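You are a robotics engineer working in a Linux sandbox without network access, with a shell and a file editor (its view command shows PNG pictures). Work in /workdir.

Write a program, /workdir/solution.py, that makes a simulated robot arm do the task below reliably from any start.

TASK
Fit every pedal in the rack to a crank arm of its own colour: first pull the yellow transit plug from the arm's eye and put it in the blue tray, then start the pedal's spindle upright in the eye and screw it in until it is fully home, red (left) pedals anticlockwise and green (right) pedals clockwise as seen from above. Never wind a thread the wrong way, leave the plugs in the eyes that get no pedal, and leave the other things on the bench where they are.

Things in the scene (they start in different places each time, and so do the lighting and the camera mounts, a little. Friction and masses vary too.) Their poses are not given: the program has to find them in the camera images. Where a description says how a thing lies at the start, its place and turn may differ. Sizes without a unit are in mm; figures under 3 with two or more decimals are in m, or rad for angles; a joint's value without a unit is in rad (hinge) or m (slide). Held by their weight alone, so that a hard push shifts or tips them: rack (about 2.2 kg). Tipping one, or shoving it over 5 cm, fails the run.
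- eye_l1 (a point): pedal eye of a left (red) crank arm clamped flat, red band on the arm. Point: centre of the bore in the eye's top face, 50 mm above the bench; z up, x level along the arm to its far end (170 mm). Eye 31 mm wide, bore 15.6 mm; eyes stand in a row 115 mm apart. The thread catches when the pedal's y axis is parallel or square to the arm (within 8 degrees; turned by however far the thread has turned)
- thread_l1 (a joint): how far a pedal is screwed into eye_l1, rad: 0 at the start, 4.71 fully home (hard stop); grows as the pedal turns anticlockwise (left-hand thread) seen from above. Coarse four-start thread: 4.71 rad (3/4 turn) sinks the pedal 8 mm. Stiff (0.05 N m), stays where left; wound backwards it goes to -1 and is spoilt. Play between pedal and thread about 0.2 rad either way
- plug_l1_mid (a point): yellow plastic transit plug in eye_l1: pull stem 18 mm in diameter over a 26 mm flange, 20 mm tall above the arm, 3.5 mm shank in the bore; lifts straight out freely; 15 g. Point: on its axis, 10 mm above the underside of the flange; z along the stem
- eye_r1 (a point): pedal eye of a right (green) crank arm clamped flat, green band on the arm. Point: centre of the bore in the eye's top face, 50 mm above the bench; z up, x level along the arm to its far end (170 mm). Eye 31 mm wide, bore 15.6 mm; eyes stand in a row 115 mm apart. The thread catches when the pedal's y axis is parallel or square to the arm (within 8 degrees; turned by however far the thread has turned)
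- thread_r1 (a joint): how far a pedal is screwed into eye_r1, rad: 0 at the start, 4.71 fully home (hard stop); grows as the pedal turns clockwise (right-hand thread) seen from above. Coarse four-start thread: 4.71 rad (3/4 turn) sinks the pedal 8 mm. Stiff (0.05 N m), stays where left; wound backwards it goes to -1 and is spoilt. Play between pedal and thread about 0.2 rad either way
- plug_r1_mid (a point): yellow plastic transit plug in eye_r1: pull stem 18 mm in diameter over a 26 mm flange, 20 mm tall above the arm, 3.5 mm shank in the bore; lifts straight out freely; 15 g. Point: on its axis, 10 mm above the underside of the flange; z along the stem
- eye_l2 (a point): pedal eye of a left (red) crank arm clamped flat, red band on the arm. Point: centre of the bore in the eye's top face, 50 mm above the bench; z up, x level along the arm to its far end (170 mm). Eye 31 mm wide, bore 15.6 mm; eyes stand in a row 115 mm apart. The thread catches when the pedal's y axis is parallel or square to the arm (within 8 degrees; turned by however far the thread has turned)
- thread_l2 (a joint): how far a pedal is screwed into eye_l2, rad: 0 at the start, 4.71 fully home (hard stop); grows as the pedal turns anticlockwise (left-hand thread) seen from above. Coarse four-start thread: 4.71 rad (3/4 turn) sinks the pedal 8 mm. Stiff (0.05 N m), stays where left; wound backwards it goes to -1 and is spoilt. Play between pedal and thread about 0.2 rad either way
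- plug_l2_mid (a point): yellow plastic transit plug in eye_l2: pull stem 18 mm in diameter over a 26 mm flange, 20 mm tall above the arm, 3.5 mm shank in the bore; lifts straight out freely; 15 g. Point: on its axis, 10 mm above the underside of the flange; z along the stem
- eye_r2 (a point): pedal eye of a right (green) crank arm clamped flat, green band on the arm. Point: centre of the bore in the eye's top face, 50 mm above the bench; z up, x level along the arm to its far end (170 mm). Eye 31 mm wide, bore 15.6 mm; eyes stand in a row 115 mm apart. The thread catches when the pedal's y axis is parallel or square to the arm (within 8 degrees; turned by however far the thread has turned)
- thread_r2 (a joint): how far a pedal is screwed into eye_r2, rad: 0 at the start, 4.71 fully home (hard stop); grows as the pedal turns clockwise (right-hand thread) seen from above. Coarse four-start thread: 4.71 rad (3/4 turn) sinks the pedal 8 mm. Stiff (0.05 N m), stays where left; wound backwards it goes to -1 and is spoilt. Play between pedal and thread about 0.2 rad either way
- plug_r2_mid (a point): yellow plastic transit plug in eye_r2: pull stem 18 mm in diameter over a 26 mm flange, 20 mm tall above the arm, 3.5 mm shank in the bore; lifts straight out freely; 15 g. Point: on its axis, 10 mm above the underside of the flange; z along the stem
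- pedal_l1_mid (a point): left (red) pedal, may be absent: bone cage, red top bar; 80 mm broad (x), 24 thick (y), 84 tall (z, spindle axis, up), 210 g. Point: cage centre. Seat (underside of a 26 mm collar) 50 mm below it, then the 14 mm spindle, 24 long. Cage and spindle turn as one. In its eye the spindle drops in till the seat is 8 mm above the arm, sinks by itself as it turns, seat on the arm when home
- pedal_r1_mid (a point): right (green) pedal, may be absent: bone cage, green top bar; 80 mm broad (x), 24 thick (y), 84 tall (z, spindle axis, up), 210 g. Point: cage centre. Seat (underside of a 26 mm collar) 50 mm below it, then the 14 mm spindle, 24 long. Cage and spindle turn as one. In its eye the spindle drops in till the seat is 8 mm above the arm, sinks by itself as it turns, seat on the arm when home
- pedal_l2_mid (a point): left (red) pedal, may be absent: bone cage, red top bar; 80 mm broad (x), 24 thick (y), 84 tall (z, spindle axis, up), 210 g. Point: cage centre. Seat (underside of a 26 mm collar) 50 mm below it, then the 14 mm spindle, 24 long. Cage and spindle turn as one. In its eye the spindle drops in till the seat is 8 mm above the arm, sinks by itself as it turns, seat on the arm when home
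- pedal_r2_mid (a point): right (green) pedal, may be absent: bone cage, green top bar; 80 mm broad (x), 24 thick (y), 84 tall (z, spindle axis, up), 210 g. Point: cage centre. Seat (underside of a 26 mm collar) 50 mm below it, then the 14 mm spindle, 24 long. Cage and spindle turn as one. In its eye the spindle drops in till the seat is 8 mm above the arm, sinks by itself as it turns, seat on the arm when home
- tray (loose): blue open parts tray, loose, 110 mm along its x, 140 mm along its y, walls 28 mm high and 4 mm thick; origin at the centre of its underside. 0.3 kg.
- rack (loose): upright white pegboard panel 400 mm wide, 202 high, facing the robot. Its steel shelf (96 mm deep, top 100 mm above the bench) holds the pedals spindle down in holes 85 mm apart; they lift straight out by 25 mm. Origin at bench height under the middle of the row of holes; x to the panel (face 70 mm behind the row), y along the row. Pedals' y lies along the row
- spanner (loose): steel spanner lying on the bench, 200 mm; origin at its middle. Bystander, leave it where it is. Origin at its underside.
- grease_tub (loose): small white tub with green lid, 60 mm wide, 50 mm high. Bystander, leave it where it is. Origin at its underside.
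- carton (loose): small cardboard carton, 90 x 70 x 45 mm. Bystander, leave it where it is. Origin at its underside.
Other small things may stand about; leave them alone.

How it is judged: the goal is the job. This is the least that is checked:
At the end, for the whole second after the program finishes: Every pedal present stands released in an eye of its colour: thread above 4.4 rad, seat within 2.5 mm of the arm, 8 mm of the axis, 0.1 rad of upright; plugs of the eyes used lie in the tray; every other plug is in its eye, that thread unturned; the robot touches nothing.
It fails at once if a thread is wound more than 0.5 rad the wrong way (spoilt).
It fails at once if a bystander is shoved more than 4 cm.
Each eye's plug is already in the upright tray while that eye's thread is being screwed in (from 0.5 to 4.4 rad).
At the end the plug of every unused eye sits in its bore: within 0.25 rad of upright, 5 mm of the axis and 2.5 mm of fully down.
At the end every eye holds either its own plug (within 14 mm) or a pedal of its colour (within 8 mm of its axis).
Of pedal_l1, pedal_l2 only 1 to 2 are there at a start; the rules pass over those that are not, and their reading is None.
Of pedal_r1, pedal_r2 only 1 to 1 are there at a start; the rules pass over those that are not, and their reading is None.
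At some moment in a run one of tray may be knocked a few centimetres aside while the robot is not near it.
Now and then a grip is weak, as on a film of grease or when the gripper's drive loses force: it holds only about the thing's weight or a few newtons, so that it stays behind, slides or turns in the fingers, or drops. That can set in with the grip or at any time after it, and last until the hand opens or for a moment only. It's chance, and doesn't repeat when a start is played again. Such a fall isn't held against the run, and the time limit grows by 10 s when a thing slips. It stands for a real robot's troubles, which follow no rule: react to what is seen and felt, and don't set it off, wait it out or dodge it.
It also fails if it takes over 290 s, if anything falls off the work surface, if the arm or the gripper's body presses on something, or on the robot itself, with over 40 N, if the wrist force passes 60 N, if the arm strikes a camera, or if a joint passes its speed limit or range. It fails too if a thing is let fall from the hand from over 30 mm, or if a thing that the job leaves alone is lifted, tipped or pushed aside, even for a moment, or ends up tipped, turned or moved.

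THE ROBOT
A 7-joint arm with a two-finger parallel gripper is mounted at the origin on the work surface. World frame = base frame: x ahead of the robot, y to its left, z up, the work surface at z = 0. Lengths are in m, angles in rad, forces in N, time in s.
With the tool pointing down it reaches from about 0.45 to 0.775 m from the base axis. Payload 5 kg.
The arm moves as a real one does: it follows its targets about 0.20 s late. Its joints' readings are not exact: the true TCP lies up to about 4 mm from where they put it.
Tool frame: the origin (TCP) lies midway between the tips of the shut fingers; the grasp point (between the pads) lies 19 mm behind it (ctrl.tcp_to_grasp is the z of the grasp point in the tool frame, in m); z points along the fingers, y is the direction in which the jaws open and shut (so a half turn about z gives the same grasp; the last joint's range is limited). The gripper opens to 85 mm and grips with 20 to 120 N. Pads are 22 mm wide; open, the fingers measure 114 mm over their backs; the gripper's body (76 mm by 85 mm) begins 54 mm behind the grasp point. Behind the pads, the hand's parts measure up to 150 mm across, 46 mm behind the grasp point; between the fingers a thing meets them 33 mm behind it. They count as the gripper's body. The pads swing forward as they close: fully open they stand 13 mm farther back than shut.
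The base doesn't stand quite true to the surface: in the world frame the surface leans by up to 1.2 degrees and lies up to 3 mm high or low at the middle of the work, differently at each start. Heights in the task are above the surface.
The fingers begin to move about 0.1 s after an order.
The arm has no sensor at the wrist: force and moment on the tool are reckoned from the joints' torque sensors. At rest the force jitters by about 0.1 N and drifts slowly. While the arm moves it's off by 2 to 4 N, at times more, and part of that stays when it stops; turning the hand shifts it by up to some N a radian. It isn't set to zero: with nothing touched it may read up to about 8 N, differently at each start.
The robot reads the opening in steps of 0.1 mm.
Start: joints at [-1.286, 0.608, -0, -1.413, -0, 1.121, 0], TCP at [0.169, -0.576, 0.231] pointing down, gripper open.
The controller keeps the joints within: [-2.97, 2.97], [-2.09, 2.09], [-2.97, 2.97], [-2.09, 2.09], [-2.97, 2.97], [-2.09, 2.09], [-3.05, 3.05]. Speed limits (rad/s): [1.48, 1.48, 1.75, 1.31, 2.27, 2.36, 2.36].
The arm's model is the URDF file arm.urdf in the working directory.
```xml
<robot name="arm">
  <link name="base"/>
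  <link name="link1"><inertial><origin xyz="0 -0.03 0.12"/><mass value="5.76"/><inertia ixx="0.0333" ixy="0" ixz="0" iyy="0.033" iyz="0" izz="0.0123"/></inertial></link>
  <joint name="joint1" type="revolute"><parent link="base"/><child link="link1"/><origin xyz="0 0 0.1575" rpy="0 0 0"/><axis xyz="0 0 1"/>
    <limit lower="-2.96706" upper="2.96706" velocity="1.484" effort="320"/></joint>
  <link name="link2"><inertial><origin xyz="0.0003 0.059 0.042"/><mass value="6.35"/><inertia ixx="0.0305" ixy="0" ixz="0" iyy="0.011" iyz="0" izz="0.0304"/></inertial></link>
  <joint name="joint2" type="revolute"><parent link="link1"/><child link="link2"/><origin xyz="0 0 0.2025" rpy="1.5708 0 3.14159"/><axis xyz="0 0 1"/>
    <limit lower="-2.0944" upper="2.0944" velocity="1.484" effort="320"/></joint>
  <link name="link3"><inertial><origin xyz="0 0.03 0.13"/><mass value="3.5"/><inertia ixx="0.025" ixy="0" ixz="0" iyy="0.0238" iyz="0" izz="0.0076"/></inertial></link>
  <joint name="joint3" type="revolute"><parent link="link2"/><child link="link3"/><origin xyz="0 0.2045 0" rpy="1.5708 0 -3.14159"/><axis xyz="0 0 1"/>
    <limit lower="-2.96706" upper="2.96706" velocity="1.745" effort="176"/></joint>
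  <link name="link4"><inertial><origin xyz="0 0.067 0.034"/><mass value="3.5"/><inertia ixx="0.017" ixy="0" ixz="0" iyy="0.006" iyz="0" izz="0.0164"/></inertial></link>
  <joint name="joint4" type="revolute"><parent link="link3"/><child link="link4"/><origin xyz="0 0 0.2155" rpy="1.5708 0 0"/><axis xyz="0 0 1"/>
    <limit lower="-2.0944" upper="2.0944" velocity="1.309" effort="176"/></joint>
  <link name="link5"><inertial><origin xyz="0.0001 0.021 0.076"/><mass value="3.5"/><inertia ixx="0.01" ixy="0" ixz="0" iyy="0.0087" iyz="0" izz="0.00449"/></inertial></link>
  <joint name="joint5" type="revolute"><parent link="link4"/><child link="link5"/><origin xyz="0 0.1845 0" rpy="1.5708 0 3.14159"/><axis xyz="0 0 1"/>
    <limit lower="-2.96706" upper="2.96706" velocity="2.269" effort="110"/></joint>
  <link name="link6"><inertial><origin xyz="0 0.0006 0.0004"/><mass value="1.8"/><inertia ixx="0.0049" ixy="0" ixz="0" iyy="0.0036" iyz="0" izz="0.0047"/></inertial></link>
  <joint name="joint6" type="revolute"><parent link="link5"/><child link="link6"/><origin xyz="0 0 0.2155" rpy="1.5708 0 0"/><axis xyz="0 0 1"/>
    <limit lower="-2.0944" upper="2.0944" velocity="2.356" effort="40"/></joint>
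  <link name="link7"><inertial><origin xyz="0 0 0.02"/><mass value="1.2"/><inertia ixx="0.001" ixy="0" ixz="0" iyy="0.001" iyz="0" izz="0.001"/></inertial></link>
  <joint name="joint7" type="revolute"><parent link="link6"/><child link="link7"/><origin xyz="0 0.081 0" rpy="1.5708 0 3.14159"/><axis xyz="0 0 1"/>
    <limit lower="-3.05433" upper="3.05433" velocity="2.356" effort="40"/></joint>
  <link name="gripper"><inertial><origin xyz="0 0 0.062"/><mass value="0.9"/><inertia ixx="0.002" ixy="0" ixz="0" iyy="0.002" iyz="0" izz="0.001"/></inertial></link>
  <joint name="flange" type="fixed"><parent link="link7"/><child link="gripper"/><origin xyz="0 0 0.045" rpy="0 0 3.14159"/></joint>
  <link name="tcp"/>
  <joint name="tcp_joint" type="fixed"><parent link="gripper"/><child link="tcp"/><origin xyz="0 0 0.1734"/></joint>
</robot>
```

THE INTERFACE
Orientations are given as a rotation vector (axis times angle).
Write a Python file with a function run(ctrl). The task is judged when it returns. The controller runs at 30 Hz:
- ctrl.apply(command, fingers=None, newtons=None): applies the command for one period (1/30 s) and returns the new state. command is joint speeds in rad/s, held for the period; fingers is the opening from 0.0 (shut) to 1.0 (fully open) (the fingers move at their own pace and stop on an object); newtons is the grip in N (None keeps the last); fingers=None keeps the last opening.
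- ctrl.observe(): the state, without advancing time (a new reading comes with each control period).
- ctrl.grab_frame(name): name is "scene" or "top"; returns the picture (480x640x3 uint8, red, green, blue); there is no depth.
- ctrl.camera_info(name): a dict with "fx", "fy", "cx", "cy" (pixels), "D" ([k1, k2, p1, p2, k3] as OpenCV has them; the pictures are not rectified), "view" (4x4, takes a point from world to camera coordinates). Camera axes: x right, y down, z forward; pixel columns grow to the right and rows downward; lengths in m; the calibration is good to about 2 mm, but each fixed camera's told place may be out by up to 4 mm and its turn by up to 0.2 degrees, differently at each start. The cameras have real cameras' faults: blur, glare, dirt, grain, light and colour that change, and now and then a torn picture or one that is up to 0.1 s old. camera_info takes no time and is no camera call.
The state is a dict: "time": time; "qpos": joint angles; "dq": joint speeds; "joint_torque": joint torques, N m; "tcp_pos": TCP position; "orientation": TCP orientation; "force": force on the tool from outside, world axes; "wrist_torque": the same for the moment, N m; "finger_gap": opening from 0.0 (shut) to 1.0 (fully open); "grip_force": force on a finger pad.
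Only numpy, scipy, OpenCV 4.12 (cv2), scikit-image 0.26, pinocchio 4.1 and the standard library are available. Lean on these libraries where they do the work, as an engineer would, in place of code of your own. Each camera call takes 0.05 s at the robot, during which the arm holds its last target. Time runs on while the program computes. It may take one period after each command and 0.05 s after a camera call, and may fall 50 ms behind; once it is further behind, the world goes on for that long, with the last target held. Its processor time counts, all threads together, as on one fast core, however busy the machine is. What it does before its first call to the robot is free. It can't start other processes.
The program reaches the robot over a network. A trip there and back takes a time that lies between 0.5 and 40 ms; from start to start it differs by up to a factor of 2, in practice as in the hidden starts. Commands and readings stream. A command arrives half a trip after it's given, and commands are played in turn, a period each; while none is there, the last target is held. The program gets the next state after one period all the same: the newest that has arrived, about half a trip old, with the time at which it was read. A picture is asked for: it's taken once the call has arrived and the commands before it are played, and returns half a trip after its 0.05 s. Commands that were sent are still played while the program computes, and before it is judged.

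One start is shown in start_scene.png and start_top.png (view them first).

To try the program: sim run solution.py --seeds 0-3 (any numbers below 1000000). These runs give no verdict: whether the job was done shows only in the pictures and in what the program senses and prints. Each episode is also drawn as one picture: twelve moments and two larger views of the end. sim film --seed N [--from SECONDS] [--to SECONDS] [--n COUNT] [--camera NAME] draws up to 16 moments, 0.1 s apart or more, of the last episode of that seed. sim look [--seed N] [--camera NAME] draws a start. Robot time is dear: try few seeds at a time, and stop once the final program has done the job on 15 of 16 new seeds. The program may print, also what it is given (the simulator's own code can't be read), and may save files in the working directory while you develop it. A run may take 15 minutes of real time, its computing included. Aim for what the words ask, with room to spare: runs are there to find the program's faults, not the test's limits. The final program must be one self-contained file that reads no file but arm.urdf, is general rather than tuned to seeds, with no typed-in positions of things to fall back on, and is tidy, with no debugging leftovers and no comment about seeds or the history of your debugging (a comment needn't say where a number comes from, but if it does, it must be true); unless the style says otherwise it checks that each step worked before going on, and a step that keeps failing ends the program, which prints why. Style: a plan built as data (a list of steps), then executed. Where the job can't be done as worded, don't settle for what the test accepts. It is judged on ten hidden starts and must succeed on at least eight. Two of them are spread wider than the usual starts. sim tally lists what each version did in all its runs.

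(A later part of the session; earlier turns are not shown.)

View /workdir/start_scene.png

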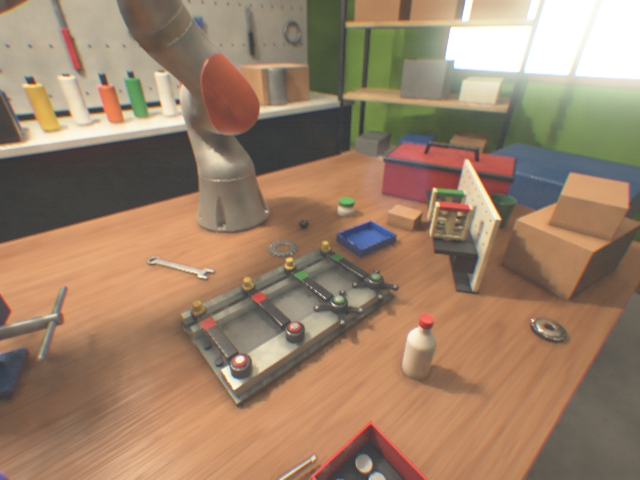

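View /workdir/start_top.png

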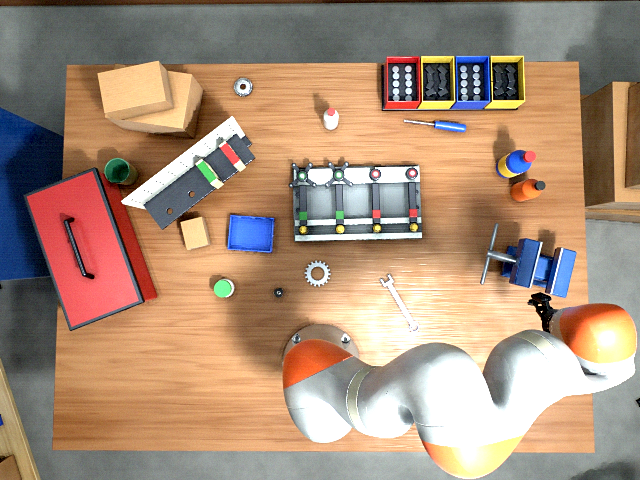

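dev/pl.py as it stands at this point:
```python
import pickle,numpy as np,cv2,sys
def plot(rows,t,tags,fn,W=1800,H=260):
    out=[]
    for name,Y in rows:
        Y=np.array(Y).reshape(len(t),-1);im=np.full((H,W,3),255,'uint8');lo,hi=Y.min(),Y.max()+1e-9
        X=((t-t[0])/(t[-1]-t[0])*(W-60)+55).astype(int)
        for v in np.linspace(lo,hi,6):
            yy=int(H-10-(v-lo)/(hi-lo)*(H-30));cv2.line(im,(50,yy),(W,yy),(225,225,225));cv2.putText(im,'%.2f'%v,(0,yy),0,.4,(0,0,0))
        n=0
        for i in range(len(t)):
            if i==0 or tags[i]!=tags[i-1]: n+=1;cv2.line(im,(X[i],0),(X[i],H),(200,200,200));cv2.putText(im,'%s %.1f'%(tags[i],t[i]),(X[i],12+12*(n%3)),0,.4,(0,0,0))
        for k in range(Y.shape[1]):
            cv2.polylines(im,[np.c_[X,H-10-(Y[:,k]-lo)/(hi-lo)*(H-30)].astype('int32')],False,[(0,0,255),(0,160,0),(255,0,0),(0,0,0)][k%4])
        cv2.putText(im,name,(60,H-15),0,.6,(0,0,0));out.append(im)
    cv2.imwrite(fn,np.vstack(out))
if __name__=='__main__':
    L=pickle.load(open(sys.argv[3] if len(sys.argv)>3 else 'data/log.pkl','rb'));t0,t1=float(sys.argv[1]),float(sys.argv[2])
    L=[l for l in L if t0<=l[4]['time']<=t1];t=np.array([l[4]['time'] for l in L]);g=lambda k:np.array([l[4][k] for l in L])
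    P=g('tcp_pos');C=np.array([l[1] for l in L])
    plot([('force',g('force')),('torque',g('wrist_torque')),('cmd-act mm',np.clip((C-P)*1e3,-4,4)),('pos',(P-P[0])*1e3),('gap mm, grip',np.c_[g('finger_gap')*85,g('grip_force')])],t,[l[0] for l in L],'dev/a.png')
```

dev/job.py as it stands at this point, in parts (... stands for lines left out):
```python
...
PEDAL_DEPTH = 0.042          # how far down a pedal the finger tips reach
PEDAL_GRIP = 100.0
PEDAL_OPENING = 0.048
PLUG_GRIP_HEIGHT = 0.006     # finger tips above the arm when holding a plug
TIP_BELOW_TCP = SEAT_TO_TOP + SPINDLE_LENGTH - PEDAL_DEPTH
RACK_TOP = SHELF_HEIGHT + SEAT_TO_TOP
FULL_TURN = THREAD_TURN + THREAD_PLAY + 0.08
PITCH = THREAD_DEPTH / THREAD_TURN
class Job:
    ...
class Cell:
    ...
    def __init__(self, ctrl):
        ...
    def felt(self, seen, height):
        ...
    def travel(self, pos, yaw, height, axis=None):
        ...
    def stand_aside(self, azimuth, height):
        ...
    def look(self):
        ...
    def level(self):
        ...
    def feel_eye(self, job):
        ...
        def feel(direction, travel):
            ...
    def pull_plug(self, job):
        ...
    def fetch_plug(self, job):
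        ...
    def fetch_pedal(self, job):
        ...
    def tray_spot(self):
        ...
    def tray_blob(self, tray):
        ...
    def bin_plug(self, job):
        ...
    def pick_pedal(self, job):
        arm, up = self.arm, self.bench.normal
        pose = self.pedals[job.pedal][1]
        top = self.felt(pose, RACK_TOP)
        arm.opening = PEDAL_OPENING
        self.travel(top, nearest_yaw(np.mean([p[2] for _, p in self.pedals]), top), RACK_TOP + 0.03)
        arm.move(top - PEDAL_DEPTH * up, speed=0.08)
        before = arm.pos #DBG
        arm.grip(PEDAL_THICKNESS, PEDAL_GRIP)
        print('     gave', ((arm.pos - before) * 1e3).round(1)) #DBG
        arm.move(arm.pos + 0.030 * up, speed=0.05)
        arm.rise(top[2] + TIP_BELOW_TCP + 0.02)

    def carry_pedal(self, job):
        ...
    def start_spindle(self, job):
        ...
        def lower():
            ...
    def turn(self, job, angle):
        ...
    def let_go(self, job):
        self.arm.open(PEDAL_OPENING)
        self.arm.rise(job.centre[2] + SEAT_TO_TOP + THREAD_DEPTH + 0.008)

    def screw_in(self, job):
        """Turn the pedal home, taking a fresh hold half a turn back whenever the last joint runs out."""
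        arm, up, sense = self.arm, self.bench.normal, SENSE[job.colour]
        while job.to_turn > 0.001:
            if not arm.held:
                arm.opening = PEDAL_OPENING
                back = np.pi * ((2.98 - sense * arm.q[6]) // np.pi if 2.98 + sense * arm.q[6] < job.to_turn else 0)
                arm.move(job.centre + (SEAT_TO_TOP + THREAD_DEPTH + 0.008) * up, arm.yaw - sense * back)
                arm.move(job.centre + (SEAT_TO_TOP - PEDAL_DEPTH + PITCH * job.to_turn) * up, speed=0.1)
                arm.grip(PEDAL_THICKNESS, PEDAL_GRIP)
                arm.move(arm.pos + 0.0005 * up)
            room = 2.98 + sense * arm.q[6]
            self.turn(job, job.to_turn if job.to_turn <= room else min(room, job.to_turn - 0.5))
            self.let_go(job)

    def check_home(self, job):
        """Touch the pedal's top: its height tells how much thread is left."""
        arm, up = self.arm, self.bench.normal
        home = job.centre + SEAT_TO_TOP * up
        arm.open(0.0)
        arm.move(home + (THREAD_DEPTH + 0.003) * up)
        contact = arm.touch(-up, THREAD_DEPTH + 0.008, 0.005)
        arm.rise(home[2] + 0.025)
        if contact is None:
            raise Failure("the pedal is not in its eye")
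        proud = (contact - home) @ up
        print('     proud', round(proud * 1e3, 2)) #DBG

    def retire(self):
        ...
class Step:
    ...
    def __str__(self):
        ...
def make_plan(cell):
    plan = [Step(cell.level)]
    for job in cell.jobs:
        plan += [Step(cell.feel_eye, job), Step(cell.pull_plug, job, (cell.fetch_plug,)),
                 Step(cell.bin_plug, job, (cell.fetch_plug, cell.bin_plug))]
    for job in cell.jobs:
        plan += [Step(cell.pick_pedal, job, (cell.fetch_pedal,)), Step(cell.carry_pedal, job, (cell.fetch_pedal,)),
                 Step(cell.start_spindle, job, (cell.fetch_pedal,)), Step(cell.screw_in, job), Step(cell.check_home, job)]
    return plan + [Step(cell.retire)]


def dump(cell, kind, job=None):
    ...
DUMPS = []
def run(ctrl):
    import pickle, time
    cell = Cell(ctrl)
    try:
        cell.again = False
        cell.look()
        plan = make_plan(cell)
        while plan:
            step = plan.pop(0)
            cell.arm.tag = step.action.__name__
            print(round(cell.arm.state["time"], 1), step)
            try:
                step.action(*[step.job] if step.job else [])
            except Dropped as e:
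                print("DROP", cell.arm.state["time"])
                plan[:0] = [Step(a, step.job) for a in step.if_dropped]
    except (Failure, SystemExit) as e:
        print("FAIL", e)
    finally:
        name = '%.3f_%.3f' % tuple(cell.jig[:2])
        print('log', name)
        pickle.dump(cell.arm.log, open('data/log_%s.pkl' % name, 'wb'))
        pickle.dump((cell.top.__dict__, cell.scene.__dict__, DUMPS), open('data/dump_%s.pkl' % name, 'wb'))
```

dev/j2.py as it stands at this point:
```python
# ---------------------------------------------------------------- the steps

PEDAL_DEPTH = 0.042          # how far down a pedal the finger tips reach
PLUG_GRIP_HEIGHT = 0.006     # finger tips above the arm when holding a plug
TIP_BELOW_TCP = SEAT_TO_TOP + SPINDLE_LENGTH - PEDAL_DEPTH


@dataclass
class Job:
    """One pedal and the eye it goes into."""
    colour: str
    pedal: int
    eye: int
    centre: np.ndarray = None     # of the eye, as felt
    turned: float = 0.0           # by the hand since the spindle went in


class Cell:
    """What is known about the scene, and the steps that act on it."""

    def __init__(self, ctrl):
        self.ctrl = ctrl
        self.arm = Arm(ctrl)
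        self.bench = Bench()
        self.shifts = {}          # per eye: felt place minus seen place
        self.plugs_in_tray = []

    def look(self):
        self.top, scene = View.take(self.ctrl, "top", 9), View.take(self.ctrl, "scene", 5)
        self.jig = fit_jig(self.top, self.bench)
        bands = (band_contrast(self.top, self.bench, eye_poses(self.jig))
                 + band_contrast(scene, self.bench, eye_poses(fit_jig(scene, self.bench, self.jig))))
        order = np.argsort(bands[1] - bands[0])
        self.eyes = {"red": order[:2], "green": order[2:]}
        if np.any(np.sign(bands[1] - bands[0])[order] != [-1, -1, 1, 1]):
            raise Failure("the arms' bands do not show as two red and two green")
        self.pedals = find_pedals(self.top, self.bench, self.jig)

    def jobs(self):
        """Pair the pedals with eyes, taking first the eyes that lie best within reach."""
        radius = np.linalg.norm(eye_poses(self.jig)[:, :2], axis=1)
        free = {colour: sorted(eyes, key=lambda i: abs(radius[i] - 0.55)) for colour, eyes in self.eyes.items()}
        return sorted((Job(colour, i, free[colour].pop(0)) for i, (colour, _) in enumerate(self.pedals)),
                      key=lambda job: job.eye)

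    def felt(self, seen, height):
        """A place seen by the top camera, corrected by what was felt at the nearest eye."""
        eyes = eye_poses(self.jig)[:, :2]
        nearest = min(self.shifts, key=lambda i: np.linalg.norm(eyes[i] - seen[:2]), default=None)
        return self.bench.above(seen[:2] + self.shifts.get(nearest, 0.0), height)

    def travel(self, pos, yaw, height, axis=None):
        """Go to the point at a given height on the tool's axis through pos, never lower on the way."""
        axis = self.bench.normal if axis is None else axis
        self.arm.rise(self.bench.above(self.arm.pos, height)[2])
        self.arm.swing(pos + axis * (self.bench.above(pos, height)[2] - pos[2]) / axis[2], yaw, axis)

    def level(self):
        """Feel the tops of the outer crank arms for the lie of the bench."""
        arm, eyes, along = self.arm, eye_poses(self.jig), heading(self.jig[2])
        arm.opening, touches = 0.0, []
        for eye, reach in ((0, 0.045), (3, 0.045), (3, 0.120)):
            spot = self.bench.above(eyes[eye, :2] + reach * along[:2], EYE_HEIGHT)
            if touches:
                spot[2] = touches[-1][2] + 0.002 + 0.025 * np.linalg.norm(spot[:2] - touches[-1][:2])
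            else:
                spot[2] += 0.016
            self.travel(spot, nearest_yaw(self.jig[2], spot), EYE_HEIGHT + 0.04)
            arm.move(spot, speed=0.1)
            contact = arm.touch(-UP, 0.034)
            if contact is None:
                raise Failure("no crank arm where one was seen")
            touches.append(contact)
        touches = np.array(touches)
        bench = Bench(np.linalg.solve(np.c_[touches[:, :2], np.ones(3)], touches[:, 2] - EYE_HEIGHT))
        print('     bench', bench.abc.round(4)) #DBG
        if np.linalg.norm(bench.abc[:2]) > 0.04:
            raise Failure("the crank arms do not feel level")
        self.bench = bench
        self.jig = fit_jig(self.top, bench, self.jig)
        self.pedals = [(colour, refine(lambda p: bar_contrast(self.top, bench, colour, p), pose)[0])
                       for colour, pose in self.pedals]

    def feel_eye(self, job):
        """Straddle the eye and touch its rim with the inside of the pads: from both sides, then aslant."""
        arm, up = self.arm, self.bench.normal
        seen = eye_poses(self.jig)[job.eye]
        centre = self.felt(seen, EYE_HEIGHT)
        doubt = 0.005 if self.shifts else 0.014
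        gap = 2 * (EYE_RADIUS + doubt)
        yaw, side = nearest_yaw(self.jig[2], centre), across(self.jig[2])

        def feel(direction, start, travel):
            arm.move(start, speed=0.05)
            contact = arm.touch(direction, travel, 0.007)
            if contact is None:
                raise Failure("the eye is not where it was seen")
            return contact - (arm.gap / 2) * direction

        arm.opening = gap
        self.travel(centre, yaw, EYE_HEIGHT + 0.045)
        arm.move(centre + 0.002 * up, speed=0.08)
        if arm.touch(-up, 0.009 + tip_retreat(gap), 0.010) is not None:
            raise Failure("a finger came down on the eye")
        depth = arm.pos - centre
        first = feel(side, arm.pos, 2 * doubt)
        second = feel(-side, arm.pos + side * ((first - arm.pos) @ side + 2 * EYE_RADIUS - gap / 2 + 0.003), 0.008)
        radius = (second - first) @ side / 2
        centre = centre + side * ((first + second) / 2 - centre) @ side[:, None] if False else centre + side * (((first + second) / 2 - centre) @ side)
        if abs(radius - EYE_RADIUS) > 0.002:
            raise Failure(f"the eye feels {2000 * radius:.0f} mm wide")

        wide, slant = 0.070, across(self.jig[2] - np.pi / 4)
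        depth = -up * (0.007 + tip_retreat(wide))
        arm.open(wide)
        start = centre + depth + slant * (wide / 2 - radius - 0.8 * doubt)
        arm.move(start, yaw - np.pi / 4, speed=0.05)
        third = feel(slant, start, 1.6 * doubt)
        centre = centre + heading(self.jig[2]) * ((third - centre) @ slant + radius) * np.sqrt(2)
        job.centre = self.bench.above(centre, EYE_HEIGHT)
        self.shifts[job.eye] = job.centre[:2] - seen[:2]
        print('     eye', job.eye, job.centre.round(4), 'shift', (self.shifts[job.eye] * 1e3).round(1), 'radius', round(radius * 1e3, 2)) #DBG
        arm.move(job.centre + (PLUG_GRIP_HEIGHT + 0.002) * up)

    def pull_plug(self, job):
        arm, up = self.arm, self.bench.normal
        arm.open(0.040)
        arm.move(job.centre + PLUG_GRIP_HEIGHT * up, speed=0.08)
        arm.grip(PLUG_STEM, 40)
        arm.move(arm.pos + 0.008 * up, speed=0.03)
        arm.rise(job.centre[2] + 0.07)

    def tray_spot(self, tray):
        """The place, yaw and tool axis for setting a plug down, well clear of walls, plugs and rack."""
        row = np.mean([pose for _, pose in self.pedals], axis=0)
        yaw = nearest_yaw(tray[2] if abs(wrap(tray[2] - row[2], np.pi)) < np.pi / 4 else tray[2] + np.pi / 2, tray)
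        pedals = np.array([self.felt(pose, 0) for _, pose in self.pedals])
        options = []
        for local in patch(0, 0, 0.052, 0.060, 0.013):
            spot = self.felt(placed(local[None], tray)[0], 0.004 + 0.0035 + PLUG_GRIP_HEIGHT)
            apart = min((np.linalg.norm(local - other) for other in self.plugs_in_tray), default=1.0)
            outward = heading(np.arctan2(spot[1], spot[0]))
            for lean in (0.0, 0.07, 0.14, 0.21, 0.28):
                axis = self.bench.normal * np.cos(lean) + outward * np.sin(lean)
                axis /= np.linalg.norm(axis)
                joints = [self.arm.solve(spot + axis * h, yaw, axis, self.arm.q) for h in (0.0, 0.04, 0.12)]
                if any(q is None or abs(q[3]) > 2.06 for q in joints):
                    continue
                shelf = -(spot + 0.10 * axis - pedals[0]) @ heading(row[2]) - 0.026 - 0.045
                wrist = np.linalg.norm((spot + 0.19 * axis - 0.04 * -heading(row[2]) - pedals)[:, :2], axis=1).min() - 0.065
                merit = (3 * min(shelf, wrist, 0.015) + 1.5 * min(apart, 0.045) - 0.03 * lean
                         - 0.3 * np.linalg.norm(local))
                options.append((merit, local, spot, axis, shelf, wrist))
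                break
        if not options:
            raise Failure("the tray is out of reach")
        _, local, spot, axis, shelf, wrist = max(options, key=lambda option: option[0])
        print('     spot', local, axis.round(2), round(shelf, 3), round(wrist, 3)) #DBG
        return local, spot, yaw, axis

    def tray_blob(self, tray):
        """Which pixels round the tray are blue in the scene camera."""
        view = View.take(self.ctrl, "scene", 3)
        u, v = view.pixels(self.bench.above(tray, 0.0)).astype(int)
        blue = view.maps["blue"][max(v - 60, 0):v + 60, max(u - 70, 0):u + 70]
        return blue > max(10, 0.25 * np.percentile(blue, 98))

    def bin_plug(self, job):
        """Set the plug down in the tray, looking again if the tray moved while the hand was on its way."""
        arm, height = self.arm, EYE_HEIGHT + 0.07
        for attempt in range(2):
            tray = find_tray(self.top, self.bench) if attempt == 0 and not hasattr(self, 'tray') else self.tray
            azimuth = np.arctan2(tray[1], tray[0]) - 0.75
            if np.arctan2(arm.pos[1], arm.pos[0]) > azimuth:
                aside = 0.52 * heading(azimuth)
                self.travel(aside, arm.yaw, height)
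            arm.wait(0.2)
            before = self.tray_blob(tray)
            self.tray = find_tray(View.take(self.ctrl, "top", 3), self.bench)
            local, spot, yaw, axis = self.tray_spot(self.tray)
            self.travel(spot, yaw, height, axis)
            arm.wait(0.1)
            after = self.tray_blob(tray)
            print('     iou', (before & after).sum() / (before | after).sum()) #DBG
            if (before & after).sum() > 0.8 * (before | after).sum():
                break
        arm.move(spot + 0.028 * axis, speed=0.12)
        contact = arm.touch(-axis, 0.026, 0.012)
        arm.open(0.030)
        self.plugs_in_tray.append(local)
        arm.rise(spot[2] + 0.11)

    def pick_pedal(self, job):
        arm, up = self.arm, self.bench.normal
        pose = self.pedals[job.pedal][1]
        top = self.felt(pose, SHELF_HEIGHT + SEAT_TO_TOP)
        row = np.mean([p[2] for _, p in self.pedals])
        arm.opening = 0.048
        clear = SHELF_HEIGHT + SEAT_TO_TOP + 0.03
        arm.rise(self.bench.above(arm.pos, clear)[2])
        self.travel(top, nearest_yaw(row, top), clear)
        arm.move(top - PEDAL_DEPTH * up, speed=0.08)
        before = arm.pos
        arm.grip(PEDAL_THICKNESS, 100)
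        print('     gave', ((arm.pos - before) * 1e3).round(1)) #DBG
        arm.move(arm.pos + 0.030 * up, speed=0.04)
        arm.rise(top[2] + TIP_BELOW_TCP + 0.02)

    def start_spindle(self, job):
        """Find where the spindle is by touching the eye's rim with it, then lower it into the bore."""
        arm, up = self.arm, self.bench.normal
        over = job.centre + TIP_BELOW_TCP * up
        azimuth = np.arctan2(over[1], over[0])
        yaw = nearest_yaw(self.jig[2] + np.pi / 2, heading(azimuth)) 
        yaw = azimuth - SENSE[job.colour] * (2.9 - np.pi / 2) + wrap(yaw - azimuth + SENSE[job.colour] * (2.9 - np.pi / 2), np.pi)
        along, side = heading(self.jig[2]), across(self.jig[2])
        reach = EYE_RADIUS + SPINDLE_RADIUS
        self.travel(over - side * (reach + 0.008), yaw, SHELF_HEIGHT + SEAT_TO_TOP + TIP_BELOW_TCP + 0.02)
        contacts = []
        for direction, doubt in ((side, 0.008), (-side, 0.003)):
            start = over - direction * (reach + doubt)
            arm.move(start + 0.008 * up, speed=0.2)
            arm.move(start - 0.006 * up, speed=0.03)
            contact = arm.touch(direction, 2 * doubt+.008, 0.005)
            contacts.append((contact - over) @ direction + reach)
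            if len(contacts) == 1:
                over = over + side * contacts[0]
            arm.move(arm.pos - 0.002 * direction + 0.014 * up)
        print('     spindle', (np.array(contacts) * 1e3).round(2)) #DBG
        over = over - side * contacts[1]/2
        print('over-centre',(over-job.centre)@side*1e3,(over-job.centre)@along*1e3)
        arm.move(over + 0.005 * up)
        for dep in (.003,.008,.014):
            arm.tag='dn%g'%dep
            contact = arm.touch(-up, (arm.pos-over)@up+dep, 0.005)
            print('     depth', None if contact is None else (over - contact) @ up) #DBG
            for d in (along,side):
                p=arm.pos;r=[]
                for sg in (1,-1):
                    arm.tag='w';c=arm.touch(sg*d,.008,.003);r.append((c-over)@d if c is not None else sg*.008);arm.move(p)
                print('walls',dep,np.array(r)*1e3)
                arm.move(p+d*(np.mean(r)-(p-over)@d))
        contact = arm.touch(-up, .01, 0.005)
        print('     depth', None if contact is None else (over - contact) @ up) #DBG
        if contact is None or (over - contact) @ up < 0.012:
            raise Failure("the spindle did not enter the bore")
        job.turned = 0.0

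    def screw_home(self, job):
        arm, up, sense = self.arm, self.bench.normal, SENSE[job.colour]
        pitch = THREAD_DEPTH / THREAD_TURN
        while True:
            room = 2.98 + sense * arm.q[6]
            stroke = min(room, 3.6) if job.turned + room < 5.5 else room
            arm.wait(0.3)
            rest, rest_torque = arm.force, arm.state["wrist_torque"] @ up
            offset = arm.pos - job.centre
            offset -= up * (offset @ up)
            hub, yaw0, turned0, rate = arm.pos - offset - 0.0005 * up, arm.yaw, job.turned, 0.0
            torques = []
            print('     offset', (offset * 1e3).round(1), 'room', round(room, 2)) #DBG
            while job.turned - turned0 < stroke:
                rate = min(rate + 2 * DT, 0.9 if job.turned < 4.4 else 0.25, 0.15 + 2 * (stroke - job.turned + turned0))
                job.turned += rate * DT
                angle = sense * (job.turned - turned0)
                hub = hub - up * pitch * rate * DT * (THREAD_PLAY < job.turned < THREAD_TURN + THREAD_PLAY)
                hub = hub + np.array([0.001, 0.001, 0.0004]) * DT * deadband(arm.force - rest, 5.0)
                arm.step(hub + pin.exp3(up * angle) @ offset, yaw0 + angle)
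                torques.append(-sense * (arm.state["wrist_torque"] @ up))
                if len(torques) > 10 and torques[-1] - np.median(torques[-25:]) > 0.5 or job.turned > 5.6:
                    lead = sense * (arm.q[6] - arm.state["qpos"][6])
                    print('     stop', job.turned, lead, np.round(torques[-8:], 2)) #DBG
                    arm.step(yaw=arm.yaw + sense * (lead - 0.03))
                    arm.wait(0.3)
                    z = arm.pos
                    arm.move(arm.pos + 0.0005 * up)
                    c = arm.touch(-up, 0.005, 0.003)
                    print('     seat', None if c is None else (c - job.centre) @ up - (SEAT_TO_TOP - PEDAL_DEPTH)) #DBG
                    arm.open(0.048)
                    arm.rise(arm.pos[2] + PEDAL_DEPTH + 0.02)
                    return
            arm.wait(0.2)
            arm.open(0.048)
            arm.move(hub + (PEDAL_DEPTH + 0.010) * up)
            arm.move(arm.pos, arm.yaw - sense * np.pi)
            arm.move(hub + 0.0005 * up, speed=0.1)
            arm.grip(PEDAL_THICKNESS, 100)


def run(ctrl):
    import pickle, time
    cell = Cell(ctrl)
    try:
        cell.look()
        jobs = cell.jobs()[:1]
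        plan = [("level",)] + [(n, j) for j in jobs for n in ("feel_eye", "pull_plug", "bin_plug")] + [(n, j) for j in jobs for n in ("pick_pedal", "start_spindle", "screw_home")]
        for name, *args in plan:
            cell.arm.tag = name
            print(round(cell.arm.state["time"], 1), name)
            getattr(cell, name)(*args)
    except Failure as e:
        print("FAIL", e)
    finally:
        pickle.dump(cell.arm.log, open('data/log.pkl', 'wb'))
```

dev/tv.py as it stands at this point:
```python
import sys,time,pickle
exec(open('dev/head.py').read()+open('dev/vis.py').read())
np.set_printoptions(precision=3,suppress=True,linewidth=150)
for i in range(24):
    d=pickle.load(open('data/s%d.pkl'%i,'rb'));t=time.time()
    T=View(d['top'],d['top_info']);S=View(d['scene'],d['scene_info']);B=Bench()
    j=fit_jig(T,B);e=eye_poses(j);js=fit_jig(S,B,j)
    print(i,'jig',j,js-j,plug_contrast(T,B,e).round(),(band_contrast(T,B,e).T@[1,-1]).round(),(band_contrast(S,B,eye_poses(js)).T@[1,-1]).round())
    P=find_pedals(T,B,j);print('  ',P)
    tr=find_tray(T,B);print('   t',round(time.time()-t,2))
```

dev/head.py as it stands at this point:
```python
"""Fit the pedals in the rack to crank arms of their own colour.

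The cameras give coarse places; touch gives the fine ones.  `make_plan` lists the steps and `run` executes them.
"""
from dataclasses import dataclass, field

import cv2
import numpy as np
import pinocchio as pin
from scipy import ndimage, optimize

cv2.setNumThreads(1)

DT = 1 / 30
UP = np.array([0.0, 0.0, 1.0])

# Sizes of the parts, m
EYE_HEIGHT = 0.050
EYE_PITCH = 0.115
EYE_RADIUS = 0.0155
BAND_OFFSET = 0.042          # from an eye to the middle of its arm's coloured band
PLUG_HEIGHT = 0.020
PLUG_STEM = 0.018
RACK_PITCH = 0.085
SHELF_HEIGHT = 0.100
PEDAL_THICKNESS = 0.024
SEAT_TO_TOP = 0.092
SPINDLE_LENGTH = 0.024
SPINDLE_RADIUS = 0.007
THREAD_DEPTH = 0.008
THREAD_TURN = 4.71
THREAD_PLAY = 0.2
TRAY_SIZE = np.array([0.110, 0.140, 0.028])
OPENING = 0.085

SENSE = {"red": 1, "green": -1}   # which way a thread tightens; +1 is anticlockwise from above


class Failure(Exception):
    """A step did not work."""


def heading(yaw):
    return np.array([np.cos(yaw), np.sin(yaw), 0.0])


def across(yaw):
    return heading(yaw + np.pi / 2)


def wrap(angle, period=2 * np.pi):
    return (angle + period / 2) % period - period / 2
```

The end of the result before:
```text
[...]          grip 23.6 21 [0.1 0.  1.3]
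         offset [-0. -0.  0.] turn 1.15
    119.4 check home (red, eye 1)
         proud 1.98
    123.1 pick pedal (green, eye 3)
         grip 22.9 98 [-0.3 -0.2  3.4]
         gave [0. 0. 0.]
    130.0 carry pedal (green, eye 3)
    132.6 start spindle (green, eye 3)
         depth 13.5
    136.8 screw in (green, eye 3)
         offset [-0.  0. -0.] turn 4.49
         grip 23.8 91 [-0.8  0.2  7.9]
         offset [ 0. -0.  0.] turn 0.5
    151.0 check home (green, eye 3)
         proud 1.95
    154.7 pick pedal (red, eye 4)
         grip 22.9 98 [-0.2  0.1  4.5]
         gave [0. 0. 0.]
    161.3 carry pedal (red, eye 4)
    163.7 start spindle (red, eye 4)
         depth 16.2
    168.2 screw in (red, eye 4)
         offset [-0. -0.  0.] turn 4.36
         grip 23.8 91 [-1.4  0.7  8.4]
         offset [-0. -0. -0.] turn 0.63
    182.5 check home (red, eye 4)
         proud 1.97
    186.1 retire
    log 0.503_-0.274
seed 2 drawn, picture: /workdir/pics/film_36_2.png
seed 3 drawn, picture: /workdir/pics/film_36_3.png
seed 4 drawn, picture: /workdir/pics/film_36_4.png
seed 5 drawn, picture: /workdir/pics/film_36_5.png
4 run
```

```bash
cd /workdir; cat > dev/pl3.py <<'E'
import sys;sys.path.insert(0,'dev')
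from pl import *
out=[]
for n in sys.argv[1:]:
    L=pickle.load(open('data/log_%s.pkl'%n,'rb'));L=[l for l in L if l[4]['time']>25];t=np.array([l[4]['time'] for l in L]);g=lambda k:np.array([l[4][k] for l in L])
    plot([(n,np.c_[np.clip(g('finger_gap')*85,0,30),g('grip_force')])],t,[l[0][:4] for l in L],'dev/a.png',H=260,W=1900);out.append(cv2.imread('dev/a.png'))
cv2.imwrite('dev/a.png',np.vstack(out))
E
python3 dev/pl3.py 0.424_-0.293 0.451_-0.227 0.456_-0.262 0.503_-0.274
python3 - <<'E'
s=open('dev/job.py').read()
s=s.replace("for job in cell.jobs:","for job in cell.jobs[:1]:")
s=s.replace("""        arm.move(top - PEDAL_DEPTH * up, speed=0.08)
""","""        arm.open(0.);arm.move(top+.008*up);print('rack top',(arm.touch(-up,.02,.005)-top)@up);arm.move(top+.008*up);arm.open(PEDAL_OPENING)
        arm.move(top - PEDAL_DEPTH * up, speed=0.08)
""")
s=s.replace("""        while job.to_turn > 0.001:
""","""        self.let_go(job);self.check_home(job)
        while job.to_turn > 0.001:
""").replace("""            self.turn(job, job.to_turn if job.to_turn <= room else min(room, job.to_turn - 0.5))
            self.let_go(job)
""","""            self.turn(job, min(job.to_turn,room,2.0 if job.to_turn>1 else .33))
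            self.let_go(job);print('turned',FULL_TURN-job.to_turn);self.check_home(job)
""").replace("arm.opening = PEDAL_OPENING\n                back","arm.open(PEDAL_OPENING)\n                back").replace("THREAD_DEPTH + 0.003","THREAD_DEPTH + 0.005").replace("THREAD_DEPTH + 0.008, 0.005","THREAD_DEPTH + 0.01, 0.005")
open('dev/j2.py','w').write(s)
E
cat dev/head.py dev/vis.py dev/arm.py dev/j2.py > dev/x.py; sim run dev/x.py --seeds 6
```

View /workdir/dev/a.png

View /workdir/pics/film_36_5.png

```text
seed 6: ran (120.97 s, 0.76 s of it while the program computed)
  peaks (forces smoothed over 0.04 s; joint_speed as a share of its limit): {'wrist_N': 18.38, 'joint_speed': 0.69}
  printed:
    0.0 level
         bench [-0.0145  0.0033  0.0063]
    15.6 feel eye (red, eye 3)
         eye 2 [ 0.47   -0.1977  0.0488] shift [1.1 5. ] radius 14.63
    29.2 pull plug (red, eye 3)
         grip 16.1 39 [-0.5 -0.   5.8]
    31.8 bin plug (red, eye 3)
         spot [ 0.    -0.032] [ 0.01 -0.    1.  ] 0.086 0.056
         iou 0.95 [0.422 0.107 0.095]
    40.0 pick pedal (red, eye 3)
    rack top 0.0020369022874612056
         grip 22.9 98 [-0.5 -0.5  4.4]
         gave [0. 0. 0.]
    49.6 carry pedal (red, eye 3)
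    52.1 start spindle (red, eye 3)
         depth 16.3
    56.6 screw in (red, eye 3)
         proud 9.7
         grip 22.9 97 [-0.6  0.4  5.5]
         offset [ 0. -0.  0.] turn 2.0
    turned 2.0000000009999934
         proud 6.71
         grip 23.1 95 [-1.2 -0.4  7. ]
         offset [0. 0. 0.] turn 2.0
    turned 4.000000001999991
         proud 3.4
         grip 23.2 94 [-1.3  0.8  8.4]
         offset [0. 0. 0.] turn 0.33
    turned 4.330000002999991
         proud 2.93
         grip 23.5 93 [-1.   1.   7.7]
         offset [0. 0. 0.] turn 0.33
    turned 4.660000003999992
         proud 2.29
         grip 23.6 92 [-2.1  0.5  7.5]
         offset [-0.  0.  0.] turn 0.33
    turned 4.990000001
         proud 1.97
    113.2 check home (red, eye 3)
         proud 1.95
    117.0 retire
    log 0.468_-0.260
seed 6 drawn, picture: /workdir/pics/film_37_6.png
1 run
```

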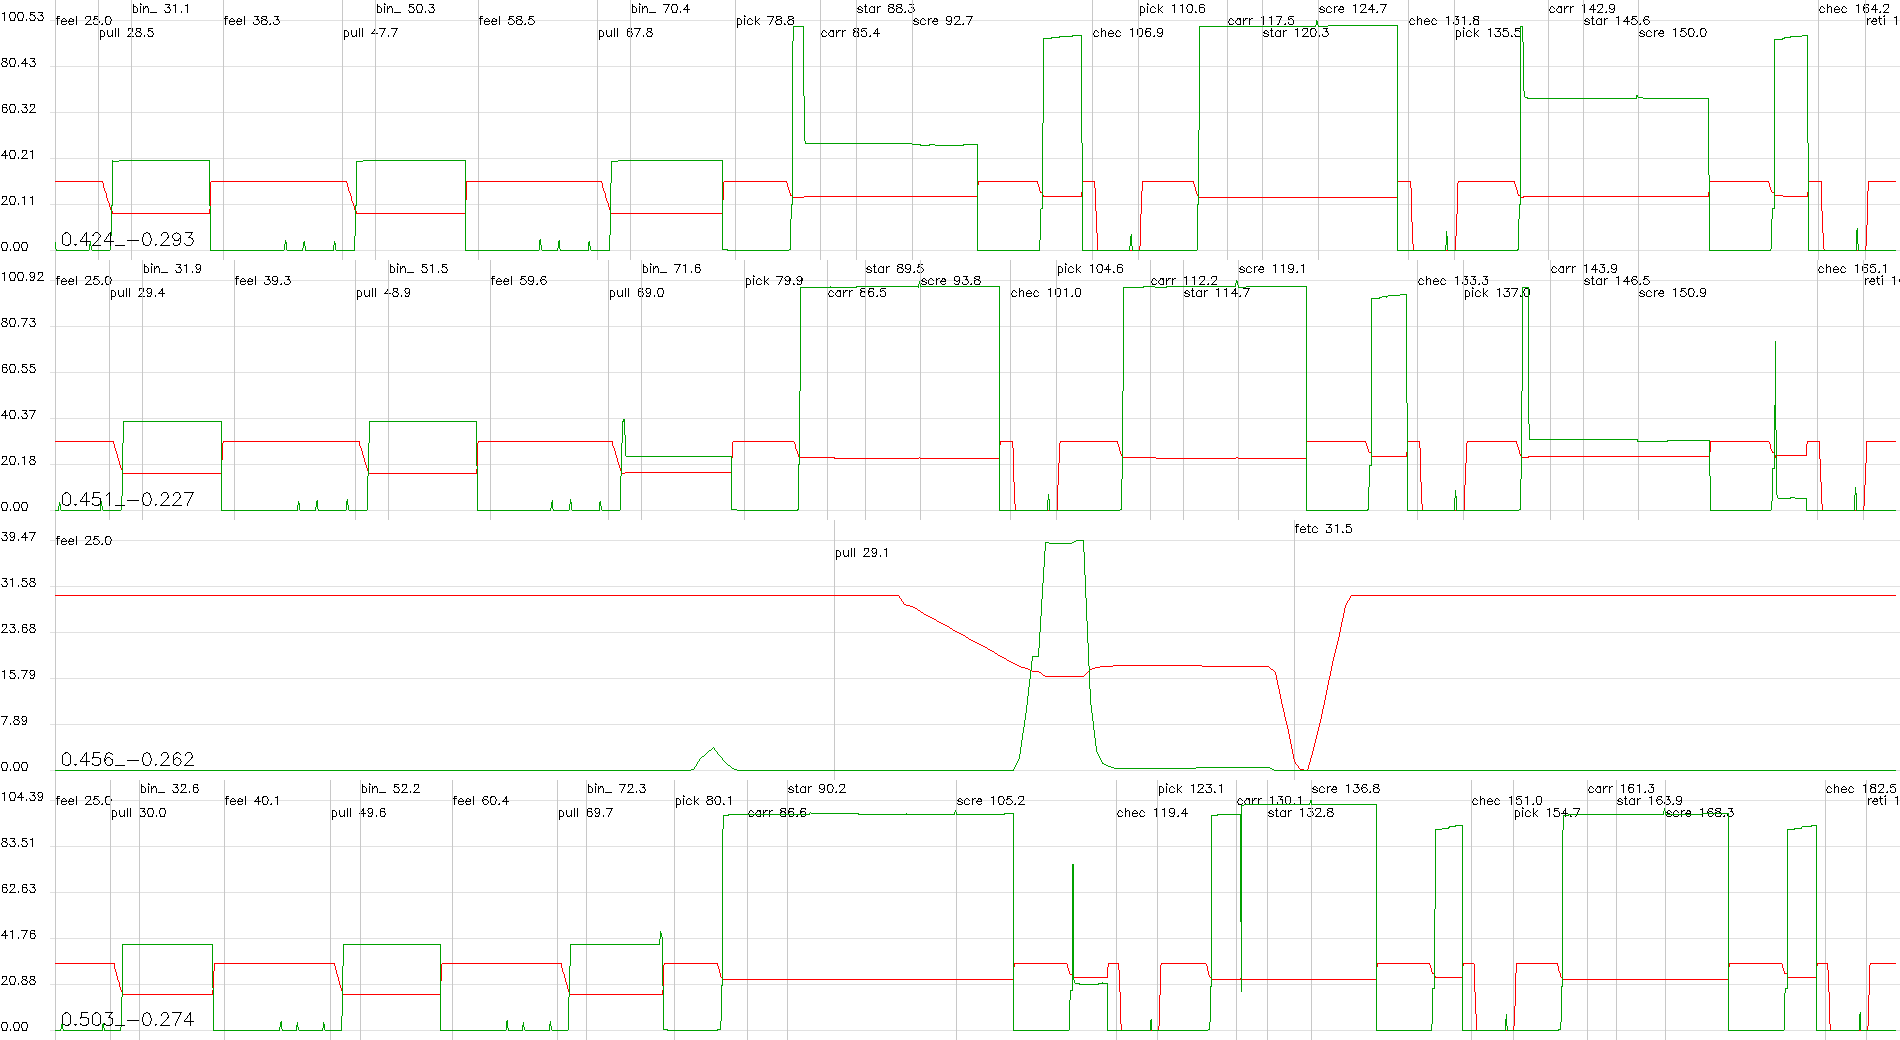

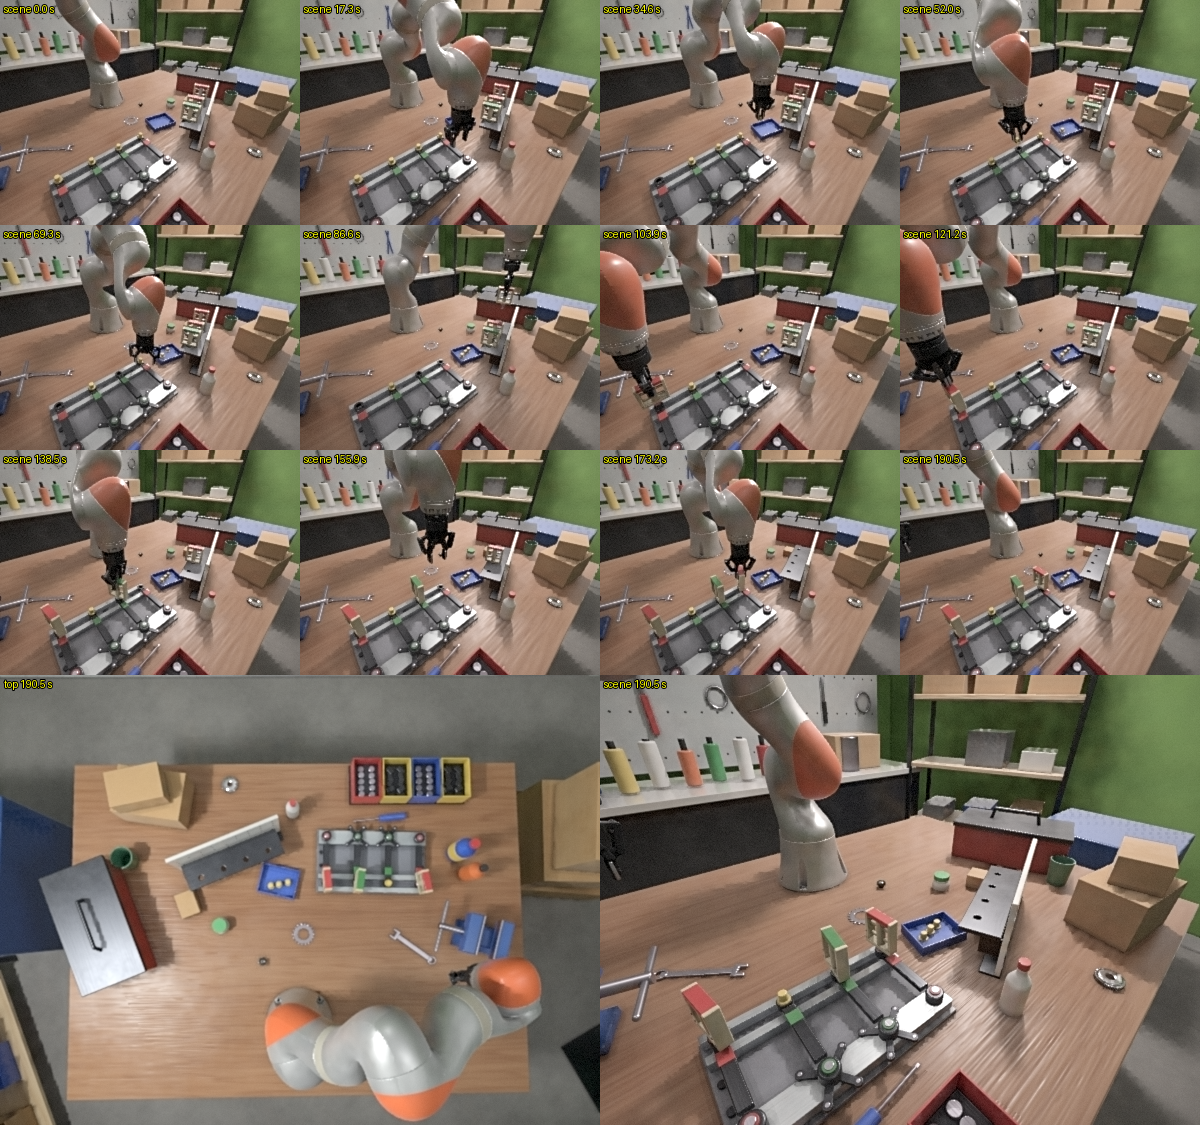

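```bash
cd /workdir; sed -i 's/^SEAT_TO_TOP = 0.092/SEAT_TO_TOP = 0.094          # over the top bar/' dev/head.py; cat >> dev/vis.py <<'E'
def hang(view, colour, tcp, along, up):
    """How a held pedal sits, from the ends of its top bar on both sides of the fingers.

    `along` is the direction of the bar and `tcp` the hand's place as this camera sees it.  Returns the bar's shift along
    itself, its height above the TCP and its pitch, or None if the bar does not show clearly.
    """
    face = np.cross(along, up)
    face *= np.sign(face @ (view.place - tcp)) * PEDAL_THICKNESS / 2
    inside = [patch(side * 0.025, -0.007, 0.012, 0.010, 0.002) for side in (-1, 1)]
    outside = [np.vstack([patch(side * 0.025, -0.020, 0.012, 0.008, 0.002), patch(side * 0.038, -0.007, 0.006, 0.010, 0.002)])
               for side in (-1, 1)]

    def mean(points, pose):
        flat = placed(points, pose)
        return view.sample(colour, tcp + face + flat[..., :1] * along + flat[..., 1:] * up).mean(axis=-1)

    def ends(pose):
        return np.array([mean(inner, pose) - mean(outer, pose) for inner, outer in zip(inside, outside)])

    def score(pose):
        return 10 * np.sqrt(np.maximum(ends(pose), 0) + 1).sum(axis=0)

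    guesses = np.stack(np.meshgrid(np.linspace(-0.012, 0.012, 7), np.linspace(0, 0.05, 17), np.linspace(-0.5, 0.5, 11)), -1)
    guesses = guesses.reshape(-1, 3)
    pose = refine(score, guesses[np.argmax(score(guesses))], (0.002, 0.002, 0.05))[0]
    print('     hang', (pose * [1e3, 1e3, 57.3]).round(1), ends(pose).round()) #DBG
    return pose if ends(pose).min() > 15 else None


E
python3 - <<'E'
s=open('dev/vis.py').read()
s=s.replace('''        ranked =''','''        self.place = np.linalg.inv(info["view"])[:3, 3]
        ranked =''');open('dev/vis.py','w').write(s)
E
cat > dev/tv3.py <<'E'
import sys,time,pickle,glob
exec(open('dev/head.py').read()+open('dev/vis.py').read())
I=[]
for f in sorted(glob.glob('data/dump*')):
    t,s,D=pickle.load(open(f,'rb'));S=View.__new__(View);S.__dict__=s
    for d in D:
        if d['kind']!='hover':continue
        B=Bench(d['abc']);j=d['job'];js=fit_jig(S,B,d['jig']);sh=np.r_[eye_poses(js)[j['eye'],:2]-j['centre'][:2],0]
        V=View(d['scene'],d['scene_info']);print(f,j['eye'],j['colour'],(sh*1e3).round(1),end='')
        hang(V,j['colour'],d['pos']+sh,heading(d['yaw']),B.normal)
        u,v=V.pixels(d['pos']).astype(int);im=cv2.copyMakeBorder(np.median(d['scene'],0).astype('uint8'),60,60,60,60,0)
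        I.append(cv2.resize(im[v:v+120,u:u+120,::-1],None,fx=3,fy=3,interpolation=2))
I+=[I[0]*0]*(-len(I)%5)
cv2.imwrite('dev/a.png',np.vstack([np.hstack(I[i:i+5]) for i in range(0,len(I),5)][:4]))
d=pickle.load(open('data/s0.pkl','rb'))
E
python3 dev/tv3.py
```

View /workdir/dev/a.png

```text
data/dump_0.424_-0.293.pkl 1 red [ 2.2 -1.   0. ]     hang [ 0.3 55.2  3.8] [80. 75.]
data/dump_0.424_-0.293.pkl 2 green [ 2.6 -1.1  0. ]     hang [-1.8 55.  -3.9] [45.  7.]
data/dump_0.424_-0.293.pkl 3 red [ 3.  -1.3  0. ]     hang [ 5.3 39.2 47.3] [ 6. 93.]
data/dump_0.451_-0.227.pkl 1 green [ 2.2 -2.8  0. ]     hang [-1.2 51.3 -6.3] [35.  2.]
data/dump_0.451_-0.227.pkl 2 red [ 2.5 -2.9  0. ]     hang [ 0.4 48.9  6.6] [ 6. 60.]
data/dump_0.451_-0.227.pkl 3 red [ 2.9 -3.1  0. ]     hang [ 2.1 45.9 13.5] [ 2. 58.]
data/dump_0.468_-0.260.pkl 2 red [ 2.4 -2.1  0. ]     hang [ 4.7 39.1 33.7] [ 6. 36.]
data/dump_0.503_-0.274.pkl 0 red [ 0.7 -3.4  0. ]     hang [-2.7 57.3 -5.1] [88. 50.]
data/dump_0.503_-0.274.pkl 2 green [ 1.3 -3.9  0. ]     hang [ -1.2  51.4 -10. ] [38.  1.]
data/dump_0.503_-0.274.pkl 3 red [ 1.8 -4.   0. ]     hang [ 8.3 50.1 30.5] [ 3. 52.]
```

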